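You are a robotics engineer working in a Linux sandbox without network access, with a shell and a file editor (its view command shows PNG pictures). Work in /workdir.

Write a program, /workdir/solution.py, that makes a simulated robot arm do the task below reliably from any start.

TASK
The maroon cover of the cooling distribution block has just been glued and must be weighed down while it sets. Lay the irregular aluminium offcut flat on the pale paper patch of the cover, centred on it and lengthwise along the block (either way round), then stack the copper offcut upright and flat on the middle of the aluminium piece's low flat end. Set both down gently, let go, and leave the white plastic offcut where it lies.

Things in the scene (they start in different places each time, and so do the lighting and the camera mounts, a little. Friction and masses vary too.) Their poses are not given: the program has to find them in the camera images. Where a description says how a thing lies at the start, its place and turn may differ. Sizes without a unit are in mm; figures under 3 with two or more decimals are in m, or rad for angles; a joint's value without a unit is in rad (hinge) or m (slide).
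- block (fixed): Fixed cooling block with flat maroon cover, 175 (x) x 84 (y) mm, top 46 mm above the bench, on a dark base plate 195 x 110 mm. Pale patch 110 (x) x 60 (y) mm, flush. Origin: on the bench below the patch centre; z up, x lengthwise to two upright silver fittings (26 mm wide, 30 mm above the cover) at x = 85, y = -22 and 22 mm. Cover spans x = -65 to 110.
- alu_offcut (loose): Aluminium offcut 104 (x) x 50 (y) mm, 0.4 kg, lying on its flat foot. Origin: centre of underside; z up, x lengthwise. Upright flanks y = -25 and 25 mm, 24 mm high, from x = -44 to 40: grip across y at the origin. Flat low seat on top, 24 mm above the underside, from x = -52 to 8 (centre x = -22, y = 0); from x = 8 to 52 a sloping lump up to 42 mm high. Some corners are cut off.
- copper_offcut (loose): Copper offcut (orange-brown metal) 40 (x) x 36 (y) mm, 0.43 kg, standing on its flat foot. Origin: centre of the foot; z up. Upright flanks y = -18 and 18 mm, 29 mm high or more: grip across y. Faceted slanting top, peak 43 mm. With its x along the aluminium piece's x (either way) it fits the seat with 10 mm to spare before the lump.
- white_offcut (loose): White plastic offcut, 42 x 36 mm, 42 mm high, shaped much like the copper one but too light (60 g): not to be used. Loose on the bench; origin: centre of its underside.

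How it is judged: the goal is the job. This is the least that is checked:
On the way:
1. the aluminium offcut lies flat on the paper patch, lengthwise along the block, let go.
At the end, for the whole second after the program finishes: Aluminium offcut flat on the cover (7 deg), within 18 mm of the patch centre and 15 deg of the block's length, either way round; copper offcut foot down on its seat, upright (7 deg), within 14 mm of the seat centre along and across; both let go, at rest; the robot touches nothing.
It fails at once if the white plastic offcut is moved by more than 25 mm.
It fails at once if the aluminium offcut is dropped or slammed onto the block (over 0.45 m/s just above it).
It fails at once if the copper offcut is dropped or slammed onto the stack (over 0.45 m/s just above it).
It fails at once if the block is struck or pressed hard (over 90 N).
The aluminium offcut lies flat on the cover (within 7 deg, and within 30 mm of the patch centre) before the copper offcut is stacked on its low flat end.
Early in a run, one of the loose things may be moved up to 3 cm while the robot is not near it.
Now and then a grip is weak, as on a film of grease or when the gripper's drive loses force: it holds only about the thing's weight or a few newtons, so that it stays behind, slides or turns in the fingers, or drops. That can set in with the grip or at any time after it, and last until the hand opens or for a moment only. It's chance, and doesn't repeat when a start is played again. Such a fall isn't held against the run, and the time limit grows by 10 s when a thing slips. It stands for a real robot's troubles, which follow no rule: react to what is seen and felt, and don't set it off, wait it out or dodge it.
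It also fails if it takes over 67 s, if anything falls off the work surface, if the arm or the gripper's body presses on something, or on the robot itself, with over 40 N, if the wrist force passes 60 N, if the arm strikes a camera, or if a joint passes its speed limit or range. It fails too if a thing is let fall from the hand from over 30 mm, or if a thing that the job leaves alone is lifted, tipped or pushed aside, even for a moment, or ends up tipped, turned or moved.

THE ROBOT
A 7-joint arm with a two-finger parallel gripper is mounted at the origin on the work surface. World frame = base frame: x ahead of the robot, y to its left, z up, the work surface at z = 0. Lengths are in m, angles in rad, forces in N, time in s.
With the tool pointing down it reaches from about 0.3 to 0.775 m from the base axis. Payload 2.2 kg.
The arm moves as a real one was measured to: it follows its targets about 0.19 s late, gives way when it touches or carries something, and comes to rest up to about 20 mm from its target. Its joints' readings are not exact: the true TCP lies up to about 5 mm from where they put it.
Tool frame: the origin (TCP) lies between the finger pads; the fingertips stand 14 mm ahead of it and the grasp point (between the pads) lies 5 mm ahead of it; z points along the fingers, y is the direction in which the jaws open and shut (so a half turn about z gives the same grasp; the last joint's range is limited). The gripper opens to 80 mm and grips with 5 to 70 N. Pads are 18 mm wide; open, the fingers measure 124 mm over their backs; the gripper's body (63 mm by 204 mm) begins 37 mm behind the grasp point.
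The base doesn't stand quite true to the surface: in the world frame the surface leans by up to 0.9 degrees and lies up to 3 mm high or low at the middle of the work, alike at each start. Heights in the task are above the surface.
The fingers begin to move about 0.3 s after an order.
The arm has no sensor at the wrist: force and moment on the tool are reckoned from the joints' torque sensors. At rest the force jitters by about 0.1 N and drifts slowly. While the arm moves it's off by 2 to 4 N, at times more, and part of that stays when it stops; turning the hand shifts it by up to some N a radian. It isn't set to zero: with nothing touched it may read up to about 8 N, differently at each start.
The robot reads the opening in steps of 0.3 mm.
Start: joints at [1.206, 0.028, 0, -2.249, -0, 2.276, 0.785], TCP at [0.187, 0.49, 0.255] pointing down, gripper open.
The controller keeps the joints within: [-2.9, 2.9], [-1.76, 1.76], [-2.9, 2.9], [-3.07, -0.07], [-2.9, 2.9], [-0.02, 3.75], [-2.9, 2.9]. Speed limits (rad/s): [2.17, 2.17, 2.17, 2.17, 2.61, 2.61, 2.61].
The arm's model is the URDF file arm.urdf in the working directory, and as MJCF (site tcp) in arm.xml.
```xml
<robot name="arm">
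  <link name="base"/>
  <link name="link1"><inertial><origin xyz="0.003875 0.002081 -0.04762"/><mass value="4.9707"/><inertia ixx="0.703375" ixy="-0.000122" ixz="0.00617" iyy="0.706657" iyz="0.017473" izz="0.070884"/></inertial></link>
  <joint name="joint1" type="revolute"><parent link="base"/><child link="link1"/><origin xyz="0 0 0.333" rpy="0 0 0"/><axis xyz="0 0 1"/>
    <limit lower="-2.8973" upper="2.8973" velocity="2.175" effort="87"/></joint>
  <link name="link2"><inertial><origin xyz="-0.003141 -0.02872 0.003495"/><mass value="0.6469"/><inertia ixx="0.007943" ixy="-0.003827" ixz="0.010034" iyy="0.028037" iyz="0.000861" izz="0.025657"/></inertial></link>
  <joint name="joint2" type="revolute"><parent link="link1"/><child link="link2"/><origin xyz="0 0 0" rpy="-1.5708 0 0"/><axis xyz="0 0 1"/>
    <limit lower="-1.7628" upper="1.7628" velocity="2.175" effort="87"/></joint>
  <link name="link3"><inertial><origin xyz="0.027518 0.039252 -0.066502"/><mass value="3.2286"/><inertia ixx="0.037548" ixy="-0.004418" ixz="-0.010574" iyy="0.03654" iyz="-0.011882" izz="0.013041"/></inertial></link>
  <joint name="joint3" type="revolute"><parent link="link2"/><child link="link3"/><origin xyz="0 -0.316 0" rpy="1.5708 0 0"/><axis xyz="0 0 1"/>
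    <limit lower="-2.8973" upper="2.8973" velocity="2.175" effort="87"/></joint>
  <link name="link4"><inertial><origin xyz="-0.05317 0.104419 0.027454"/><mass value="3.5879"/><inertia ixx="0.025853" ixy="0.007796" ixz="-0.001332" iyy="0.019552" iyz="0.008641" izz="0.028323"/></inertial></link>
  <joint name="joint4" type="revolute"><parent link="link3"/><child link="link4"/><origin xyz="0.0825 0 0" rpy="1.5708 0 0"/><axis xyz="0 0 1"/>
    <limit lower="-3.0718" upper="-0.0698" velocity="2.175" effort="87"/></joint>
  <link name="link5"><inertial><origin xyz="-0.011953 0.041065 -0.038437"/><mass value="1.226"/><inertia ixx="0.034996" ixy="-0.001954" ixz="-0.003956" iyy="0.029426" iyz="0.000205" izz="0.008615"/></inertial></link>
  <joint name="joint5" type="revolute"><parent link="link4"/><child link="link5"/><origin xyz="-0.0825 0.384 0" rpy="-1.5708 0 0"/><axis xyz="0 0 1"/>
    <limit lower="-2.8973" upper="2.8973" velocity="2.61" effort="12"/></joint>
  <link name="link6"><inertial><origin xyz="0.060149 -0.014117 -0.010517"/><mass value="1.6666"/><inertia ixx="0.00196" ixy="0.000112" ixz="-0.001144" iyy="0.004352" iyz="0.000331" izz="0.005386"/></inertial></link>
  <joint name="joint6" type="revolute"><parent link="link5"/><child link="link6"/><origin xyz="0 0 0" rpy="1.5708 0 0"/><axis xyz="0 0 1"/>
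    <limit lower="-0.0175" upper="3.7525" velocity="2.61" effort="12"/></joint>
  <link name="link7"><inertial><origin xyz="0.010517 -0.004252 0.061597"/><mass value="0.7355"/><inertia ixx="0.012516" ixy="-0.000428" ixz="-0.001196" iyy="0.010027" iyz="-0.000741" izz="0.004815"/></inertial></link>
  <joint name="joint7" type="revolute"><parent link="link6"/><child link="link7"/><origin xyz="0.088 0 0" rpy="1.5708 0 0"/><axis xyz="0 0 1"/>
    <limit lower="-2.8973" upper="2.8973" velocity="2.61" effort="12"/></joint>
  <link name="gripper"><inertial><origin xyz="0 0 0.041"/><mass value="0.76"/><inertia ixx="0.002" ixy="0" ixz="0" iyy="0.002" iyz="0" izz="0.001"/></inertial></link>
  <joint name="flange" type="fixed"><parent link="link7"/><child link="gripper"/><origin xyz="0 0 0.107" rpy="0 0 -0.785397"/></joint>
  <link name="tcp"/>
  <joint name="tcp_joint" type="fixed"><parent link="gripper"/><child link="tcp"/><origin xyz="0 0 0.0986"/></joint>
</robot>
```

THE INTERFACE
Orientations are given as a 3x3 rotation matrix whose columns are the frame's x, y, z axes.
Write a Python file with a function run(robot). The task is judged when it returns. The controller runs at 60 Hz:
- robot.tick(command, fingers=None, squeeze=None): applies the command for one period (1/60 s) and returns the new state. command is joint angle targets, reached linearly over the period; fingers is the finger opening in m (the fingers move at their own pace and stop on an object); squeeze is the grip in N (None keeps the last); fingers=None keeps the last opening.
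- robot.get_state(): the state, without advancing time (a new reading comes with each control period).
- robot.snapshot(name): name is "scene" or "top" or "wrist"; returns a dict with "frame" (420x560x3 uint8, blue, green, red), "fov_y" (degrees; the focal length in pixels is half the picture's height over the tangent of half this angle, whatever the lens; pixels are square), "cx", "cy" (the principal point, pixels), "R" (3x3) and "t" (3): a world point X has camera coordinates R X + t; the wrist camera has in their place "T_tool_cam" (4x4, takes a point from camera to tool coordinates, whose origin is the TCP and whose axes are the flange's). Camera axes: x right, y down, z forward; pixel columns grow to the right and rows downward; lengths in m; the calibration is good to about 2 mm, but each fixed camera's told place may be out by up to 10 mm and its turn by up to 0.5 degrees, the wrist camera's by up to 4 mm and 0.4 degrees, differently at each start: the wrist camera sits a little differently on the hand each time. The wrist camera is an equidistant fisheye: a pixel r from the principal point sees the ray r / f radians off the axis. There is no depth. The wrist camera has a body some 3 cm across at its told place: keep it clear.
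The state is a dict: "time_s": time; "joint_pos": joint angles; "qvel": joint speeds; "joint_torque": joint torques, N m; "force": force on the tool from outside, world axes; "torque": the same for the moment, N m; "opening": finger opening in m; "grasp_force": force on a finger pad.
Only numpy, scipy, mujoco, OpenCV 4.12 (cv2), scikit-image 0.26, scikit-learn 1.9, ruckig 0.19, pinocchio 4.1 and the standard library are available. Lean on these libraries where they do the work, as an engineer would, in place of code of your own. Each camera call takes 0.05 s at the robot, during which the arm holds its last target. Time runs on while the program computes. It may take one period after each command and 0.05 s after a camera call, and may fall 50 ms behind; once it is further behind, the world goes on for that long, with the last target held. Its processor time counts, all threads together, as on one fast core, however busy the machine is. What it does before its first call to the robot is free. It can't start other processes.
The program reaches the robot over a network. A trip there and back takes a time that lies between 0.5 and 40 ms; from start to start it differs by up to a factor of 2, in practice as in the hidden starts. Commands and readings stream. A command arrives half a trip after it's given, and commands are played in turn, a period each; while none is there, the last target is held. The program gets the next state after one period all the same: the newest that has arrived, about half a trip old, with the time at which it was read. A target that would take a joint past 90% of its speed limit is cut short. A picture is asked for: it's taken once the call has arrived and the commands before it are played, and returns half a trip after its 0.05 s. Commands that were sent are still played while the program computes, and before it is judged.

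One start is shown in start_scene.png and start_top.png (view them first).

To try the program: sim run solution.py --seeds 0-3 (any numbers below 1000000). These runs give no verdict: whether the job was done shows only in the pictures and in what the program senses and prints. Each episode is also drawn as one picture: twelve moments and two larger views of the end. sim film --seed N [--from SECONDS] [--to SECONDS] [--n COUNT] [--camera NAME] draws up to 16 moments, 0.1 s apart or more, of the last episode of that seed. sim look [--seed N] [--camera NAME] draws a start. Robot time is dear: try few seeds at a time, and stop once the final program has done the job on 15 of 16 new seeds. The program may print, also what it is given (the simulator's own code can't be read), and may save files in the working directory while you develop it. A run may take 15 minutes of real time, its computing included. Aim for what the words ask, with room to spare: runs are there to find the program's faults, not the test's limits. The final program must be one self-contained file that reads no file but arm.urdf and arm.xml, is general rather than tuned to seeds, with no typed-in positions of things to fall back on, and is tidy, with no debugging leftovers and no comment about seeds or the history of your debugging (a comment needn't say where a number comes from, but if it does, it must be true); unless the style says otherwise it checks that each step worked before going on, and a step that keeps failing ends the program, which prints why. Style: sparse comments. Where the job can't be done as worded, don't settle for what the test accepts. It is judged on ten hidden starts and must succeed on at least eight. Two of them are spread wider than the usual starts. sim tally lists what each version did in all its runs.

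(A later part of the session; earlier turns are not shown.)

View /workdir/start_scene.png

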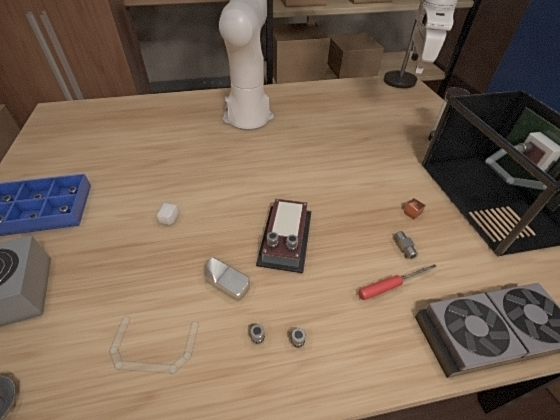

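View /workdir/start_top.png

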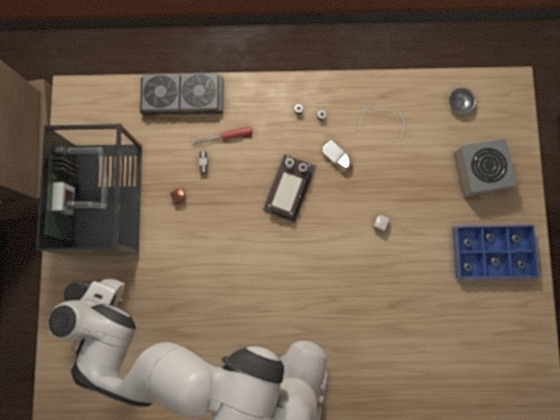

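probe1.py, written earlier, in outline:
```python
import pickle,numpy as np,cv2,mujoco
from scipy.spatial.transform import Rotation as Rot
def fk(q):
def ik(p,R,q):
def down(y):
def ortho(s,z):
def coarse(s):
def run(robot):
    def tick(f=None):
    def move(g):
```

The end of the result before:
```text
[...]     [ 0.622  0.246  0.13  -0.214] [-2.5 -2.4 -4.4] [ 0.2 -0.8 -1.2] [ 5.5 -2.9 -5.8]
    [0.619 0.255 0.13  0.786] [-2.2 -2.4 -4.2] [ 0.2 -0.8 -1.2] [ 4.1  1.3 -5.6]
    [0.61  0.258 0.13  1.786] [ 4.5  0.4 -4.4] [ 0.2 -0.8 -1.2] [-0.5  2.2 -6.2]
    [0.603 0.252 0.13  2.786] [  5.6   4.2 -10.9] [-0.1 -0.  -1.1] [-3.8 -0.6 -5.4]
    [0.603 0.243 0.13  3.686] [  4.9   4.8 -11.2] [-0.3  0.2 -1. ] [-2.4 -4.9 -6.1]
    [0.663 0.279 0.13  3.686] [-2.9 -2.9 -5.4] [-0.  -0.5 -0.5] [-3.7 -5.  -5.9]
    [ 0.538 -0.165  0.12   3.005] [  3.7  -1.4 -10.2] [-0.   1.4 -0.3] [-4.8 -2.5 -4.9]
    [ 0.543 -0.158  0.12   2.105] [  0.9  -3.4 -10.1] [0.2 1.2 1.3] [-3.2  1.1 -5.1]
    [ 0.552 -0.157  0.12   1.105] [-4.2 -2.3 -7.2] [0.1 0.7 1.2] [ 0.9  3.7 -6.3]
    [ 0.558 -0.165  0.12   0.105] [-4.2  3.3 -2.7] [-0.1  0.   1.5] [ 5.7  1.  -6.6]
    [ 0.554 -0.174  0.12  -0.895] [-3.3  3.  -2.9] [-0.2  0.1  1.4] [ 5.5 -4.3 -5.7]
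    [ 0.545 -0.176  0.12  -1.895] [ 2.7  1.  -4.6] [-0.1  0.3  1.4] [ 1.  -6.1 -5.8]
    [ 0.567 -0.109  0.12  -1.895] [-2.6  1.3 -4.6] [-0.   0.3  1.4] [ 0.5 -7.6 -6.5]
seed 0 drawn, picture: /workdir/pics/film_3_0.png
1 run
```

```bash
cd /workdir; python3 -c "
import pickle,cv2,numpy as np
S,o,log,shots=pickle.load(open('d/p1_83281467.pkl','rb'))
im=[s[1]['frame'] for s in shots]
cv2.imwrite('m.png',np.vstack([np.hstack(im[i:i+3]) for i in range(0,9,3)]))
cv2.imwrite('m2.png',np.vstack([np.hstack(im[i:i+3]) for i in range(9,18,3)]))"; python3 -c "import matplotlib"
```

View /workdir/m.png

View /workdir/m2.png

```text
Traceback (most recent call last):
  File "<string>", line 1, in <module>
    import matplotlib
ModuleNotFoundError: No module named 'matplotlib'
```

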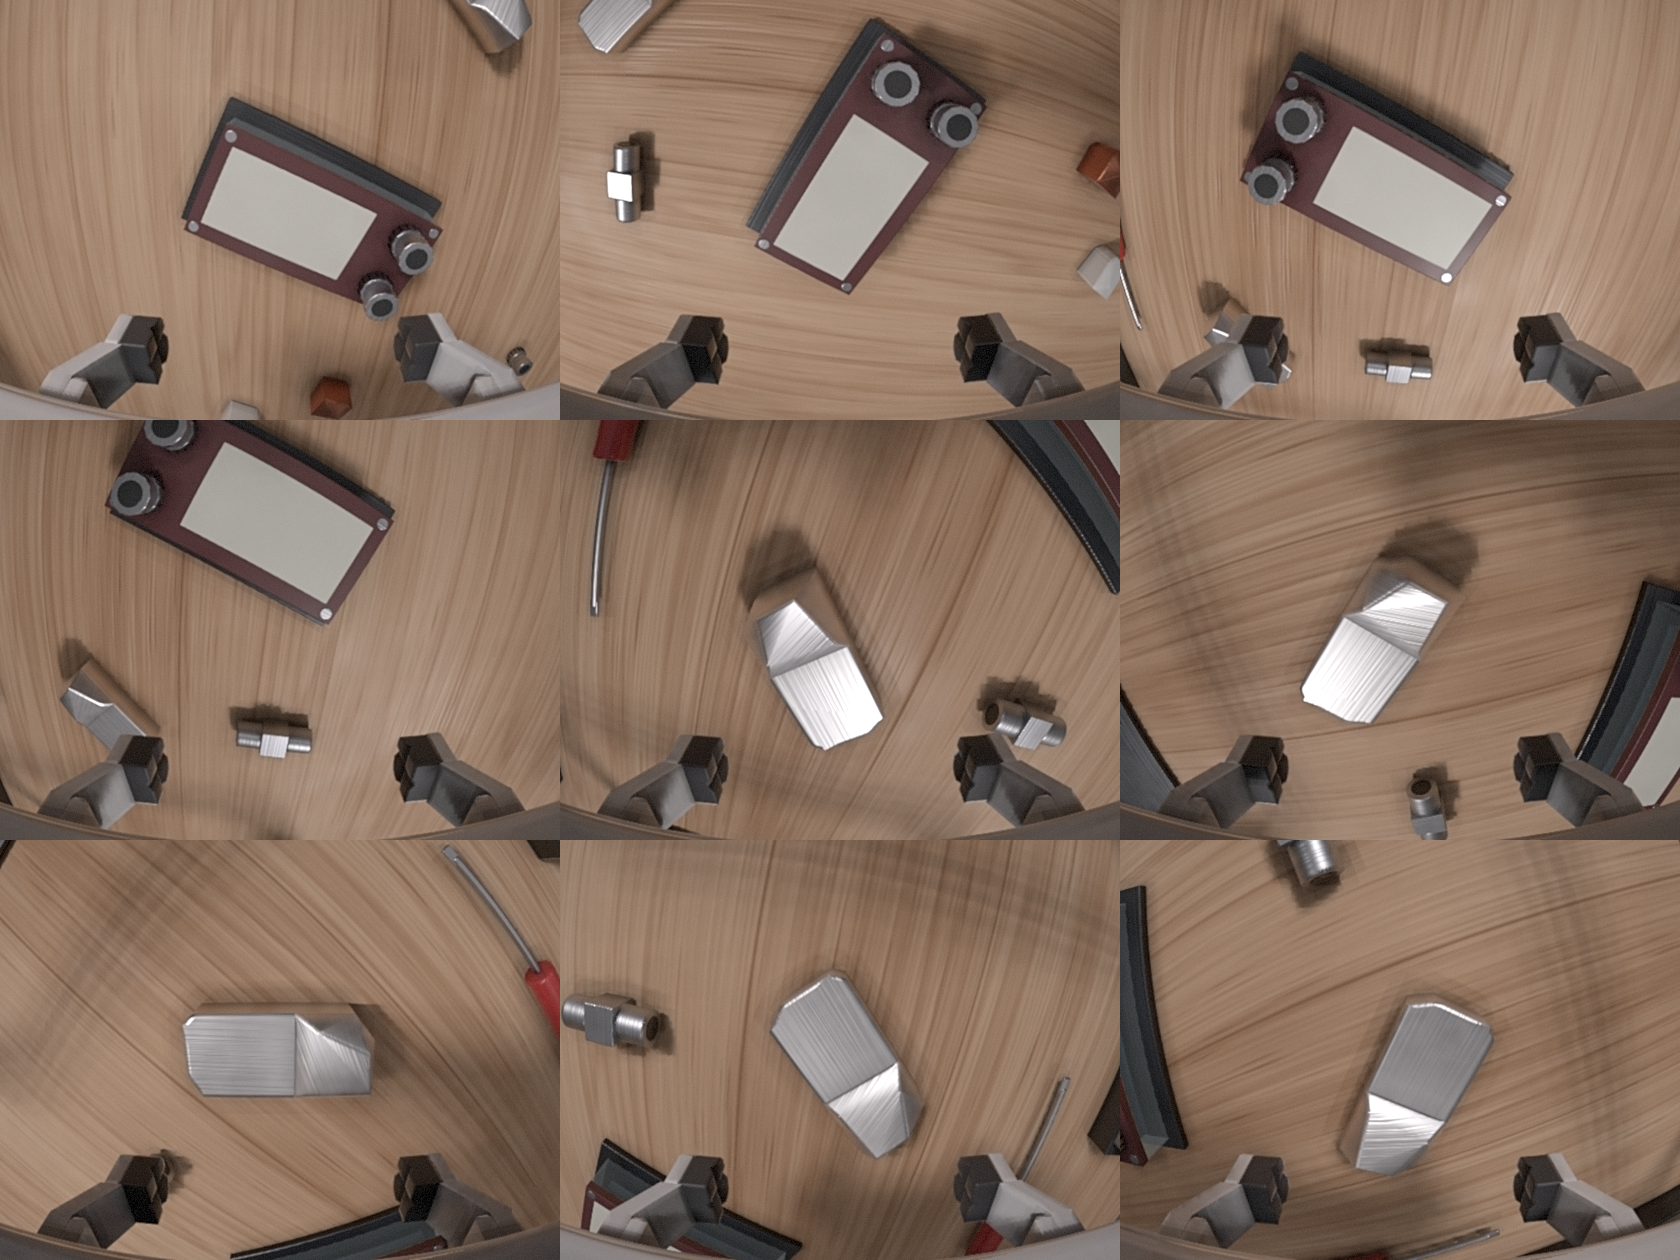

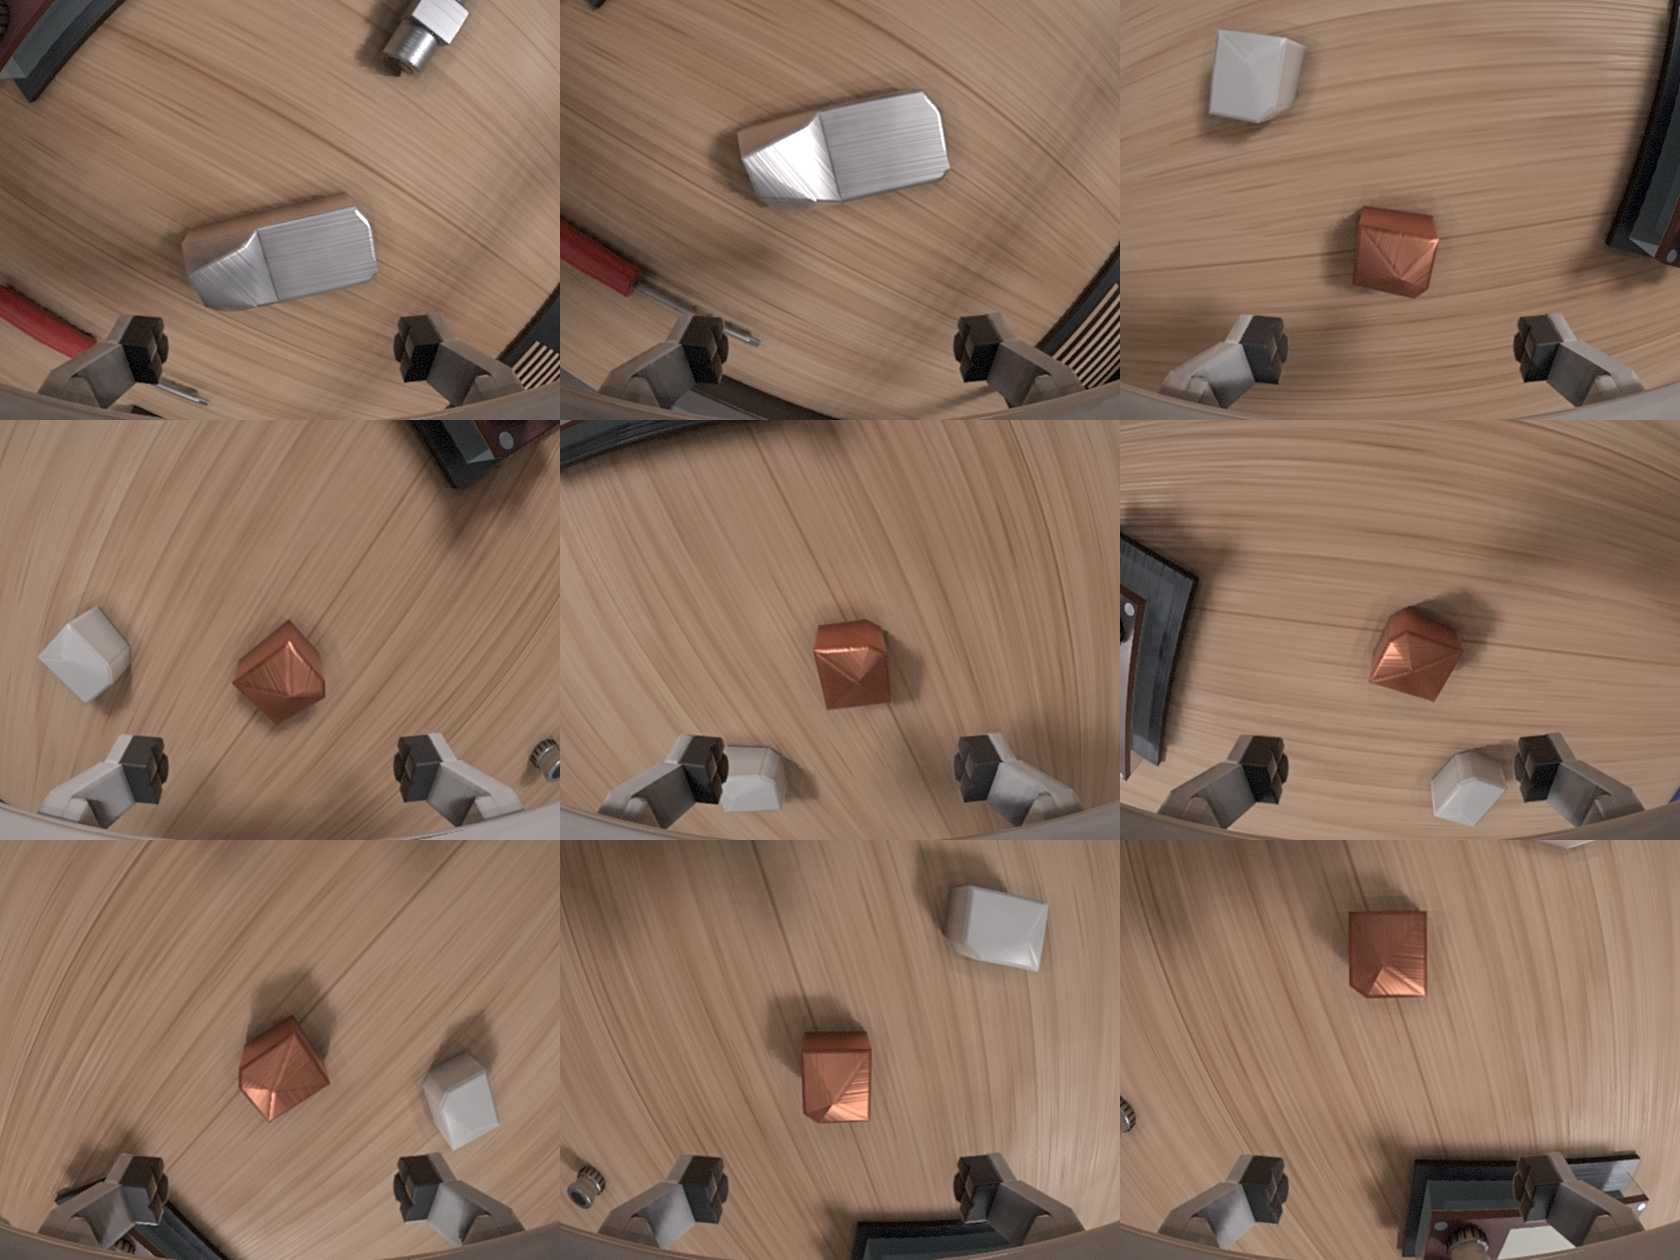

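```bash
cd /workdir; cat > v2.py <<'E'
import pickle,cv2,numpy as np
S,o,log,shots=pickle.load(open('d/p1_83281467.pkl','rb'))
def crop(i,cx,cy,h,k):
    x0,y0=cx-h,cy-h
    im=cv2.resize(shots[i][1]['frame'][y0:cy+h,x0:cx+h],None,fx=k,fy=k,interpolation=cv2.INTER_CUBIC)
    for x in range(x0,cx+h,20):
        cv2.putText(im,str(x),(int((x-x0+.5)*k),12),0,.4,(0,255,255))
        for y in range(y0,cy+h,20):
            cv2.circle(im,(int((x-x0+.5)*k),int((y-y0+.5)*k)),1,(0,255,0),-1)
            if x==x0:cv2.putText(im,str(y),(0,int((y-y0+.5)*k)),0,.4,(0,255,255))
    cv2.putText(im,str(i),(40,50),0,1,(255,0,0),2)
    return im
A=[crop(4,260,240,100,3),crop(5,260,220,100,3),crop(6,280,210,100,3),crop(7,290,220,100,3),crop(8,300,240,100,3),crop(9,280,250,100,3)]
cv2.imwrite('m.png',np.vstack([np.hstack(A[:3]),np.hstack(A[3:])]))
A=[crop(11,280,250,60,5),crop(12,280,250,60,5),crop(13,290,240,60,5),crop(14,300,230,60,5),crop(15,280,230,60,5),crop(17,270,110,60,5)]
cv2.imwrite('m2.png',np.vstack([np.hstack(A[:3]),np.hstack(A[3:])]))
E
python3 v2.py
```

View /workdir/m.png

View /workdir/m2.png

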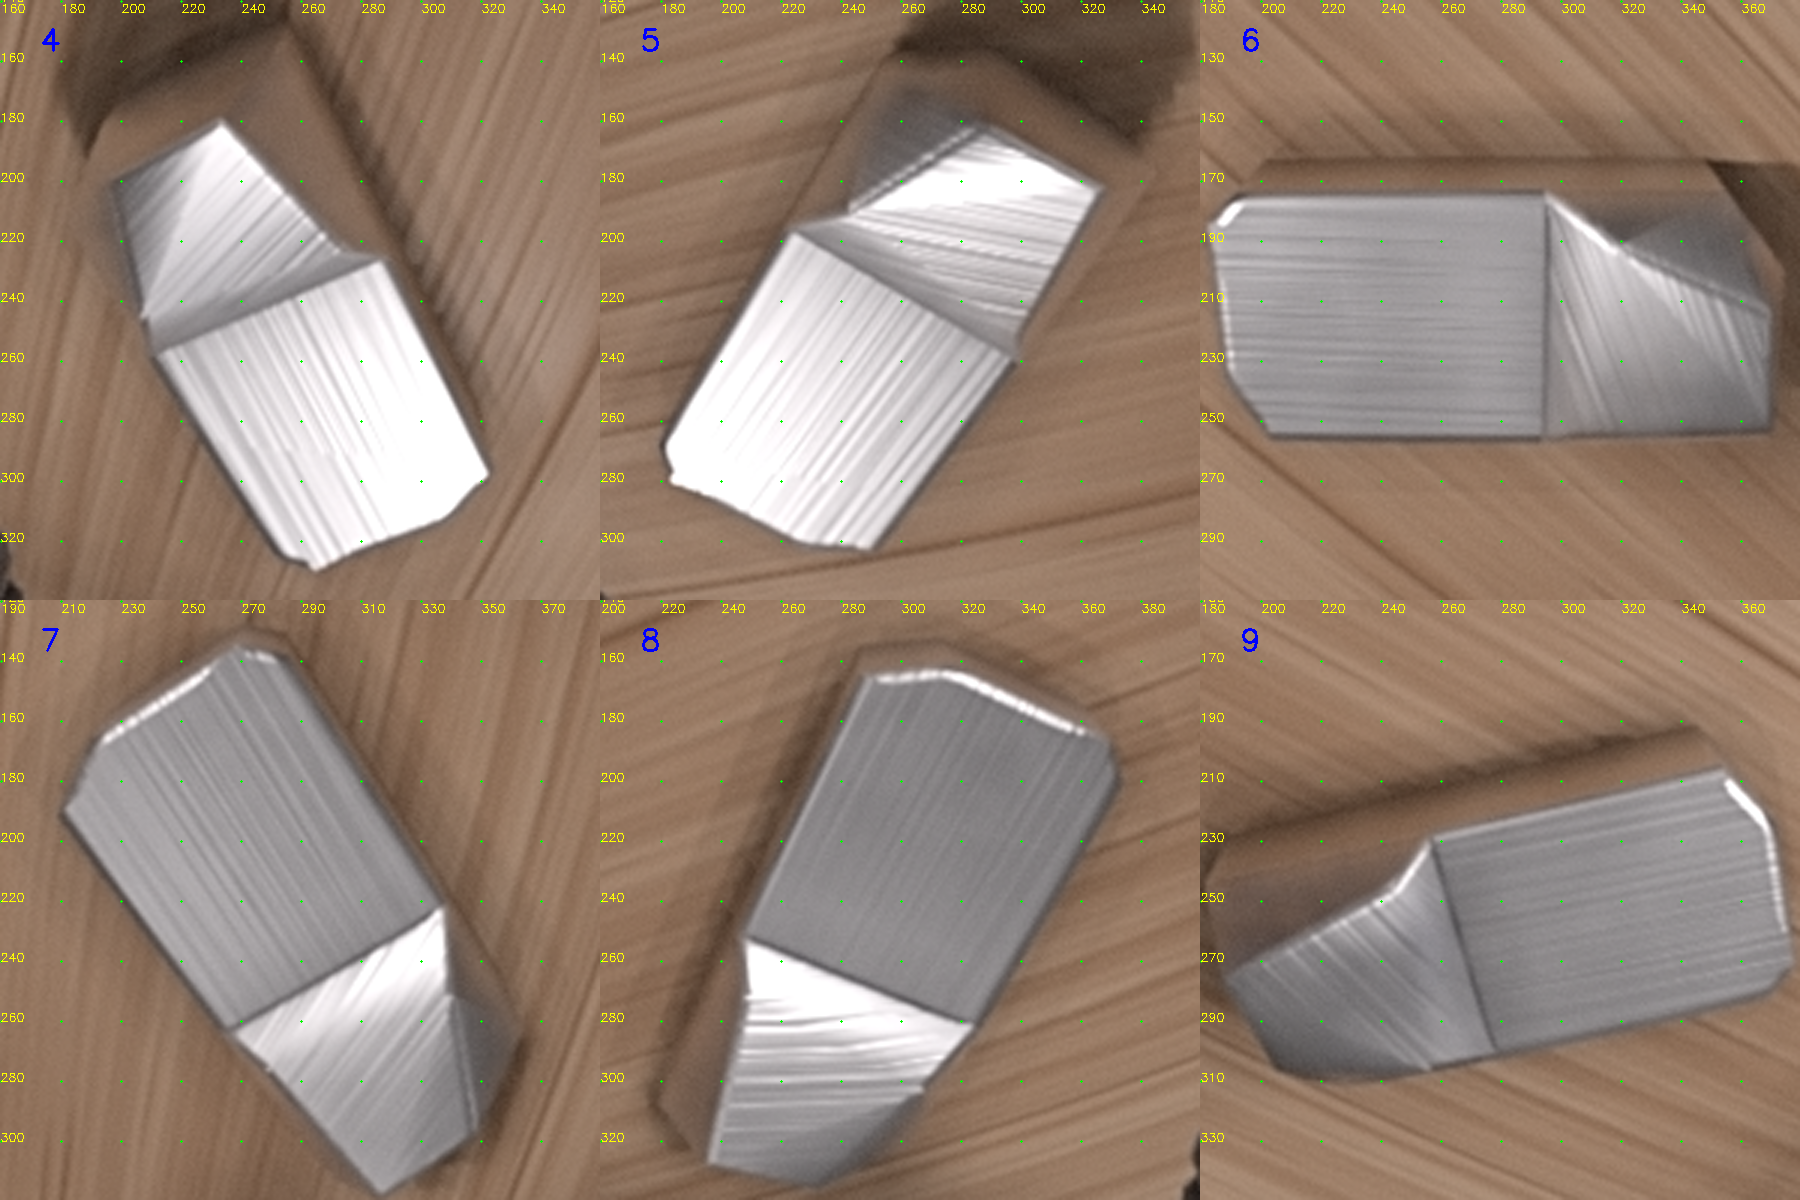

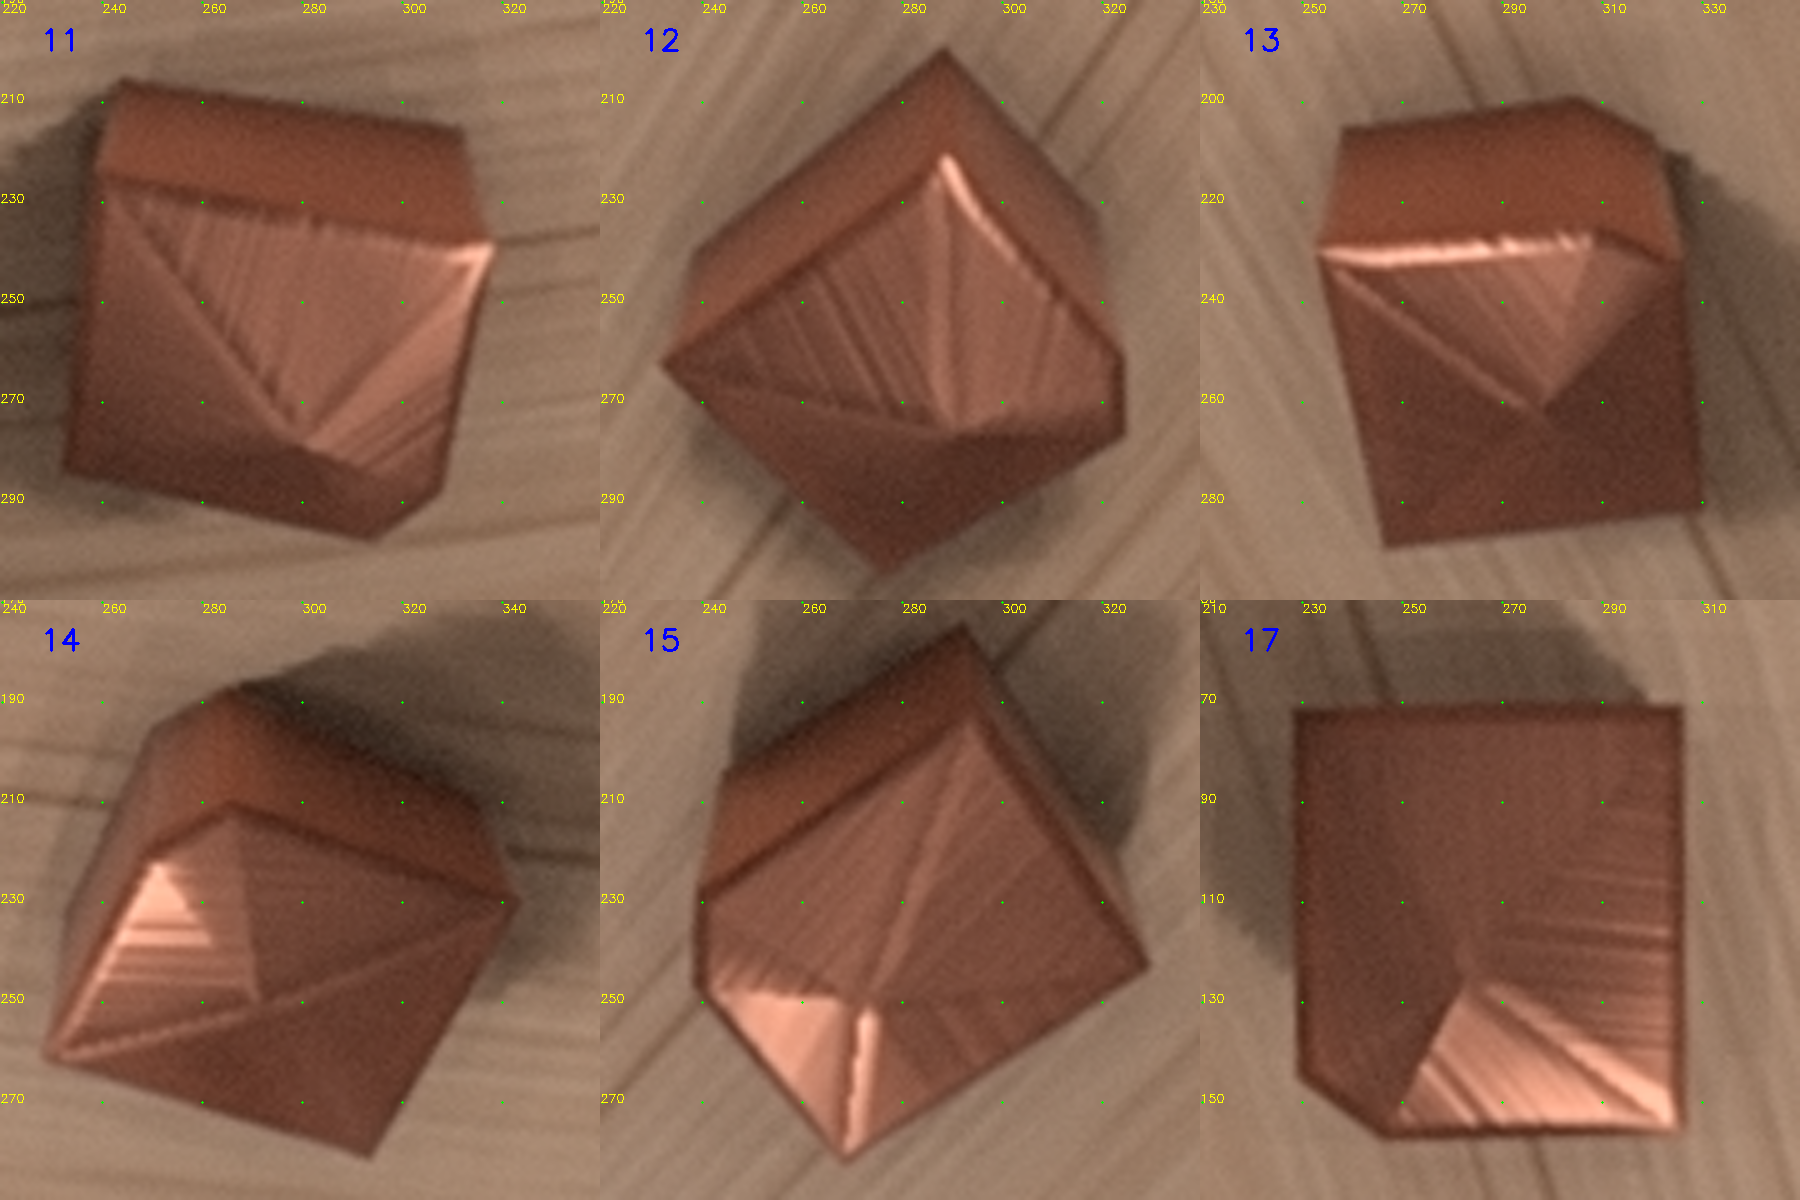

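```bash
cd /workdir; cat > ba.py <<'E'
import pickle,cv2,numpy as np
from probe1 import fk
from scipy.optimize import least_squares
from scipy.spatial.transform import Rotation as Rot
np.set_printoptions(precision=1,suppress=True)
S,o,log,shots=pickle.load(open('d/p1_83281467.pkl','rb'))
alu={4:dict(A=(152,355),B=(386,260),C=(141,316),D=(342,250),E=(108,184),F=(222,119),G=(283,556),H=(316,572),I=(447,518),J=(491,474)),
5:dict(A=(791,232),B=(1018,352),C=(848,210),E=(985,124),F=(1104,187),G=(663,447),H=(670,484),I=(800,543),J=(873,551),K=(885,58),L=(985,52),M=(1135,145)),
6:dict(A=(1547,192),B=(1545,438),C=(1615,245),E=(1770,308),F=(1771,432),G=(1240,196),H=(1211,224),I=(1229,374),J=(1270,437),Gb=(1268,160),K=(1708,160)),
7:dict(A=(443,905),B=(228,1030),C=(452,995),D=(270,1072),E=(478,1132),F=(381,1194),G=(283,657),H=(240,645),I=(98,740),J=(62,812)),
8:dict(A=(976,1025),B=(745,937),C=(924,1090),D=(747,995),E=(820,1187),F=(708,1162),G=(1120,775),H=(1108,738),I=(945,668),J=(868,677)),
9:dict(A=(1497,1052),B=(1432,838),C=(1430,1070),D=(1392,893),E=(1280,1072),F=(1226,975),G=(1775,990),H=(1794,962),I=(1770,822),J=(1725,768))}
cu={11:dict(P=(62,470),Q=(95,178),R=(496,243),S=(440,492),T=(375,542),U=(305,445),Qb=(122,78),Rb=(461,128)),
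12:dict(P=(885,577),Q=(660,365),R=(945,155),S=(1124,360),T=(1126,435),U=(952,432),Rb=(945,46),Qb=(695,250)),
13:dict(R=(1316,250),S=(1600,232),T=(1682,262),P=(1704,510),Q=(1385,549),U=(1543,412),Rb=(1343,129),Sb=(1580,96),Tb=(1652,133)),
14:dict(R=(44,1058),S=(150,858),T=(235,808),P=(521,902),Q=(372,1159),U=(258,1002),Tb=(232,685),Sb=(152,728),Pb=(478,803)),
15:dict(P=(970,715),Q=(1151,966),R=(846,1165),S=(695,985),T=(700,895),U=(868,1003),Pb=(963,622),Tb=(725,772)),
17:dict(P=(1294,708),Q=(1683,705),R=(1685,1133),S=(1385,1140),T=(1297,1078),U=(1468,978))}
cen={4:(260,240),5:(260,220),6:(280,210),7:(290,220),8:(300,240),9:(280,250),11:(280,250),12:(280,250),13:(290,240),14:(300,230),15:(280,230),17:(270,110)}
def go(obs,h,k,x0,known):
    names=sorted({n for v in obs.values() for n in v if sum(n in w for w in obs.values())>1});V=list(obs)
    def res(x):
        pose=x[:4];dc=x[4:10];dv=x[10:10+6*len(V)].reshape(-1,6);P=x[10+6*len(V):].reshape(-1,3)
        r=[dc[:3]/3,dc[3:]/5,dv[:,:3].ravel()/1,dv[:,3:].ravel()/3]
        W=Rot.from_euler('z',pose[3]).apply(P)/1e3+pose[:3]
        for j,i in enumerate(V):
            s=shots[i][1];p,R=fk(shots[i][2]['joint_pos']);T=s['T_tool_cam']
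            X=((W-p)@R-T[:3,3]-(dc[:3]+dv[j,:3])/1e3)@T[:3,:3];X=Rot.from_rotvec((dc[3:]+dv[j,3:])/1e3).apply(X)
            f=210/np.tan(np.radians(s['fov_y'])/2);rr=np.hypot(X[:,0],X[:,1]);uv=X[:,:2]*(f*np.arctan2(rr,X[:,2])/rr)[:,None]+[s['cx'],s['cy']]
            for n,m in obs[i].items():
                if n in names:r.append((uv[names.index(n)]-((np.array(m)%600+.5)/k-.5+np.array(cen[i])-h))/.6)
        for n,ax,v in known:r.append([(P[names.index(n),ax]-v)/.3])
        return np.concatenate(r)
    x=np.r_[x0,np.zeros(6+6*len(V)),np.tile([0,0,25.],len(names))]
    s=least_squares(res,x,x_scale='jac',loss='soft_l1');x=s.x
    print(s.cost,x[:3]*1e3,x[3],x[4:10]);print(x[10:10+6*len(V)].reshape(-1,6))
    for n,p in zip(names,x[10+6*len(V):].reshape(-1,3)):print(n,p)
go(alu,100,3,[.612,.248,0,-.8],[('A',0,8),('B',0,8),('A',1,24.7),('B',1,-24.7),('G',1,24.7),('J',1,-24.7)]+[(n,2,24) for n in 'ABGHIJ'])
go(cu,60,5,[.548,-.166,0,1.3],[('P',0,-20),('Q',0,-20),('R',0,20),('P',1,-18),('T',1,-18),('Q',1,18),('R',1,18)]+[(n+'b',2,0) for n in 'PQRST'])
# tracking
q=np.array([l[0] for l in log]);m=np.array([l[1]['joint_pos'] for l in log]);F=np.array([l[1]['force'] for l in log])
for i in range(0,330,6):print(i,(q[max(i-11,0)]-m[i])*1e3,(q[i]-q[max(i-1,0)])*60,F[i])
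E
python3 ba.py
```

```text
39.61479106917861 [623.9 258.1  -1.8] -0.7999498033641496 [ 4.9 -2.5 -0.  -2.6 -2.4 -1.5]
[[ 0.3 -0.   0.3 -0.  -0.1 -0.7]
 [ 0.  -0.1 -0.  -0.2 -1.3  0.3]
 [-0.2  0.  -0.2 -0.1  0.7  0.7]
 [ 0.3 -0.2 -0.5  0.1  0.1  1.3]
 [-0.1  0.1  0.2 -0.6 -0.2 -1.1]
 [-0.1 -0.1  0.1 -0.1 -0.1 -1.1]]
A [ 8.  24.7 24.3]
B [  8.  -24.7  24.2]
C [19.9 18.1 34.9]
D [ 16.  -20.2  32.8]
E [46.1  8.1 41.1]
F [ 48.1 -14.7  42.1]
G [-48.4  24.7  23.9]
H [-54.2  19.5  24.1]
I [-53.6 -11.6  23.1]
J [-46.5 -24.6  23.9]
K [40.8 26.   5.7]
19.315187387418607 [ 549.6 -171.2   -1.3] -3291.109178476191 [ 3.8 -3.   0.   2.5 -5.  -2.5]
[[-0.  -0.1  0.3  0.1 -0.4 -1. ]
 [-0.1 -0.   0.   0.1  0.5  0.2]
 [-0.  -0.2  0.   0.3 -0.7  0.2]
 [ 0.3 -0.1 -0.6  0.1  0.1  0.1]
 [ 0.1  0.1 -0.5  0.1 -0.1 -0.7]
 [-0.1  0.2  0.8  0.  -0.8  0.3]]
P [-20.  -17.9  29.4]
Pb [-20.  -17.9  -0. ]
Q [-20.   17.9  28.9]
Qb [-20.1  17.5  -0. ]
R [20.  18.  33.5]
Rb [19.8 17.3  0. ]
S [ 19.5 -10.   36.5]
Sb [ 20.  -10.4   0.1]
T [ 13.8 -18.   35.1]
Tb [ 13.8 -18.5  -0. ]
U [ 3.8 -1.9 43. ]
0 [-0.  -2.2  0.  -4.1 -0.   7.   0. ] [0. 0. 0. 0. 0. 0. 0.] [ 2.3  3.4 -5.6]
6 [-0.  -2.3 -0.  -4.1 -0.   7.   0. ] [-0.1 -0.1  0.  -0.1  0.   0.   0. ] [ 2.3  3.3 -5.5]
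12 [-0.1 -3.3  0.  -4.2 -0.   7.   0. ] [-0.3 -0.3  0.  -0.4  0.   0.   0.1] [ 2.4  3.5 -5.5]
18 [ -6.2 -10.8   1.8 -10.3  -0.    8.3   2.1] [-0.6 -0.5  0.  -0.6  0.   0.1  0.1] [ 1.2  4.3 -5.1]
24 [-17.7 -34.7   3.8 -31.1  -0.   12.5   8. ] [-0.9 -0.7  0.  -0.7  0.   0.   0.1] [ 0.4  5.5 -5.9]
30 [-29.2 -65.1   5.9 -57.3   0.   17.7  13. ] [-1.1 -0.6  0.  -0.6  0.  -0.  -0. ] [ 0.6  6.9 -7.2]
36 [-38.4 -89.7   9.8 -78.5   0.   20.9  19.2] [-1.2 -0.5  0.  -0.4  0.  -0.1 -0.1] [ 0.6  6.6 -5.4]
42 [ -44.5 -100.8   15.4  -87.5    0.    19.5   21.4] [-1.2 -0.3  0.  -0.2  0.  -0.1 -0.1] [ 2.6  4.9 -7. ]
48 [-47.3 -96.   21.4 -81.8   0.   13.4  14.3] [-0.9 -0.1  0.  -0.   0.  -0.1 -0.1] [ 4.5  4.2 -5.7]
54 [-46.3 -78.5  25.7 -64.6   0.    5.7   6.2] [-0.6  0.   0.   0.  -0.  -0.  -0.1] [ 5.2  2.8 -6.6]
60 [-40.4 -56.8  27.2 -43.8   0.   -0.8   4.1] [-0.2  0.   0.   0.  -0.  -0.  -0. ] [ 6.2  0.6 -6.3]
66 [-32.  -39.9  27.2 -27.3   0.   -5.1   3.1] [-0.  0.  0.  0. -0. -0. -0.] [ 5.3  0.5 -5.1]
72 [-24.4 -32.1  27.2 -18.9   0.   -7.2   0.6] [0. 0. 0. 0. 0. 0. 0.] [ 5.6  1.3 -6. ]
78 [-20.1 -31.   27.2 -16.8   0.   -7.6  -0.3] [0. 0. 0. 0. 0. 0. 0.] [ 5.4  2.2 -5.9]
84 [-20.  -31.   25.  -16.2   0.   -7.6  -0.3] [0. 0. 0. 0. 0. 0. 0.] [ 5.6  2.4 -5.9]
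90 [-20.  -31.   21.5 -15.9   0.   -7.6  -0.3] [0. 0. 0. 0. 0. 0. 0.] [ 5.7  2.4 -6.3]
96 [-20.  -31.   19.9 -15.9   0.   -7.6  -0.3] [0. 0. 0. 0. 0. 0. 0.] [ 6.   2.2 -6.4]
102 [-20.  -31.   19.7 -15.9   0.   -7.6  -0.3] [0. 0. 0. 0. 0. 0. 0.] [ 6.1  2.2 -6.3]
108 [-20.  -31.   19.8 -15.9   0.   -7.6  -0.3] [0. 0. 0. 0. 0. 0. 0.] [ 6.2  2.2 -6.3]
114 [-20.  -31.   19.8 -15.9   0.   -7.6  -0.3] [-0.  0.  0.  0. -0.  0. -0.] [ 6.2  2.2 -6.4]
120 [-20.  -31.   19.7 -15.9   0.   -7.6  -0.3] [-0.1  0.   0.   0.  -0.   0.  -0.3] [ 6.1  2.3 -6.5]
126 [-20.1 -31.   19.7 -15.8   0.   -7.5  -0.6] [-0.2  0.1  0.   0.  -0.   0.1 -0.9] [ 6.2  2.4 -6.4]
132 [-24.  -27.8  19.7 -15.    0.   -4.8 -11.3] [-0.4  0.3  0.   0.1 -0.   0.2 -1.6] [ 5.6  2.9 -6.2]
138 [-31.7 -16.   19.7 -11.6   0.    5.2 -28.9] [-0.5  0.4  0.   0.1 -0.   0.3 -2.1] [ 4.4  3.7 -5.9]
144 [-38.3   2.3  19.7  -5.2   0.   15.9 -50.9] [-0.5  0.5  0.   0.2 -0.   0.3 -2.4] [ 4.3  4.  -5.5]
150 [-41.4  20.6  19.8   5.4   0.   18.9 -72.8] [-0.5  0.5  0.   0.3 -0.   0.3 -2.4] [ 3.3  3.8 -5.8]
156 [-41.1  36.4  19.7  22.2   0.   14.8 -99.7] [-0.4  0.5  0.   0.3 -0.   0.2 -2.1] [ 2.6  3.9 -5.3]
162 [ -38.7   46.1   19.8   36.3    0.    10.  -129.6] [-0.3  0.4  0.   0.2 -0.   0.1 -1.6] [ 2.9  4.6 -5.7]
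168 [ -34.4   46.9   19.7   42.3   -0.     6.2 -135.7] [-0.2  0.2  0.   0.2 -0.   0.1 -1. ] [ 2.3  4.1 -6.3]
174 [ -29.    39.9   19.7   40.9   -0.     3.7 -109. ] [-0.1  0.1  0.   0.1 -0.   0.  -0.4] [ 1.4  3.  -6.6]
180 [-23.6  27.5  19.8  34.   -0.    2.1 -83.1] [-0.  0.  0.  0. -0.  0. -0.] [ 0.7  2.9 -5.8]
186 [-19.8  13.5  19.7  24.6  -0.    1.5 -58.3] [0. 0. 0. 0. 0. 0. 0.] [-0.2  3.5 -5.6]
192 [-18.8   2.9  19.7  16.2  -0.    1.5 -36.7] [0. 0. 0. 0. 0. 0. 0.] [-1.2  3.6 -5.7]
198 [-18.8   0.   18.7  12.7  -0.    1.5 -26.5] [0. 0. 0. 0. 0. 0. 0.] [-1.7  4.  -5.4]
204 [-18.8   0.   17.8  11.5  -0.    1.5 -22.8] [0. 0. 0. 0. 0. 0. 0.] [-1.8  3.5 -5.8]
210 [-18.8  -0.   17.5  11.1  -0.    1.5 -21.4] [0. 0. 0. 0. 0. 0. 0.] [-1.7  3.6 -5.9]
216 [-18.8   0.   17.5  11.   -0.    1.5 -20.7] [0. 0. 0. 0. 0. 0. 0.] [-1.9  3.5 -5.8]
222 [-18.8   0.   17.5  11.   -0.    1.5 -20.4] [0. 0. 0. 0. 0. 0. 0.] [-1.9  3.5 -5.9]
228 [-18.8   0.   17.5  11.   -0.    1.5 -20.3] [-0.  0.  0.  0.  0. -0.  0.] [-1.8  3.5 -5.8]
234 [-18.8   0.   17.5  11.   -0.    1.5 -20.3] [-0.   0.   0.   0.   0.  -0.   0.2] [-1.7  3.6 -5.7]
240 [-18.8   0.   17.5  11.   -0.    1.5 -19.7] [-0.   0.   0.   0.   0.  -0.   0.5] [-1.8  3.7 -5.8]
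246 [-19.    0.2  17.5  11.3  -0.    1.4  -7.6] [-0.   0.   0.   0.  -0.  -0.   0.9] [-1.7  3.7 -5.8]
252 [-19.2   0.8  17.5  11.9  -0.    1.2  13.8] [-0.   0.   0.   0.  -0.  -0.   1.2] [-1.7  3.5 -5.6]
258 [-19.4   2.1  17.5  13.   -0.    0.9  30.2] [-0.   0.   0.   0.  -0.  -0.   1.5] [-1.7  3.7 -5.7]
264 [-19.8   3.9  17.5  14.4  -0.    0.3  45.4] [-0.   0.   0.   0.  -0.  -0.   1.7] [-0.6  4.1 -5.5]
270 [-20.2   6.2  17.5  16.1  -0.   -0.4  59.6] [-0.   0.   0.   0.  -0.  -0.   1.8] [ 0.2  4.  -6.3]
276 [-20.6   8.2  17.5  17.6  -0.   -1.3  72.1] [-0.   0.   0.   0.  -0.  -0.   1.8] [ 1.5  4.2 -6.4]
282 [-21.    9.5  17.5  18.7  -0.   -2.2  81.7] [-0.   0.   0.   0.  -0.  -0.   1.7] [ 1.7  3.9 -6.9]
288 [-21.2   9.9  17.5  19.3  -0.   -3.1  87.3] [-0.   0.   0.   0.  -0.  -0.   1.4] [ 2.7  3.  -6.2]
294 [-21.2   9.7  17.5  19.4  -0.   -4.   88.5] [-0.  0.  0.  0. -0. -0.  1.] [ 3.3  2.  -5.1]
300 [-21.1   9.1  17.5  19.3  -0.   -4.7  84.9] [-0.   0.   0.   0.  -0.  -0.   0.7] [ 4.7  2.  -6.6]
306 [-21.    8.4  17.5  18.9  -0.   -5.3  77.1] [-0.   0.   0.   0.  -0.  -0.   0.3] [ 4.6  1.6 -6. ]
312 [-20.7   7.8  17.5  18.5  -0.   -5.7  65.8] [-0.   0.   0.   0.  -0.  -0.   0.1] [ 5.1  0.6 -6.1]
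318 [-20.3   7.1  17.5  18.   -0.   -5.9  52.4] [0. 0. 0. 0. 0. 0. 0.] [ 4.9  0.7 -5.9]
324 [-19.9   6.6  17.5  17.5  -0.   -6.   38.9] [0. 0. 0. 0. 0. 0. 0.] [ 5.4  0.3 -6.4]
```

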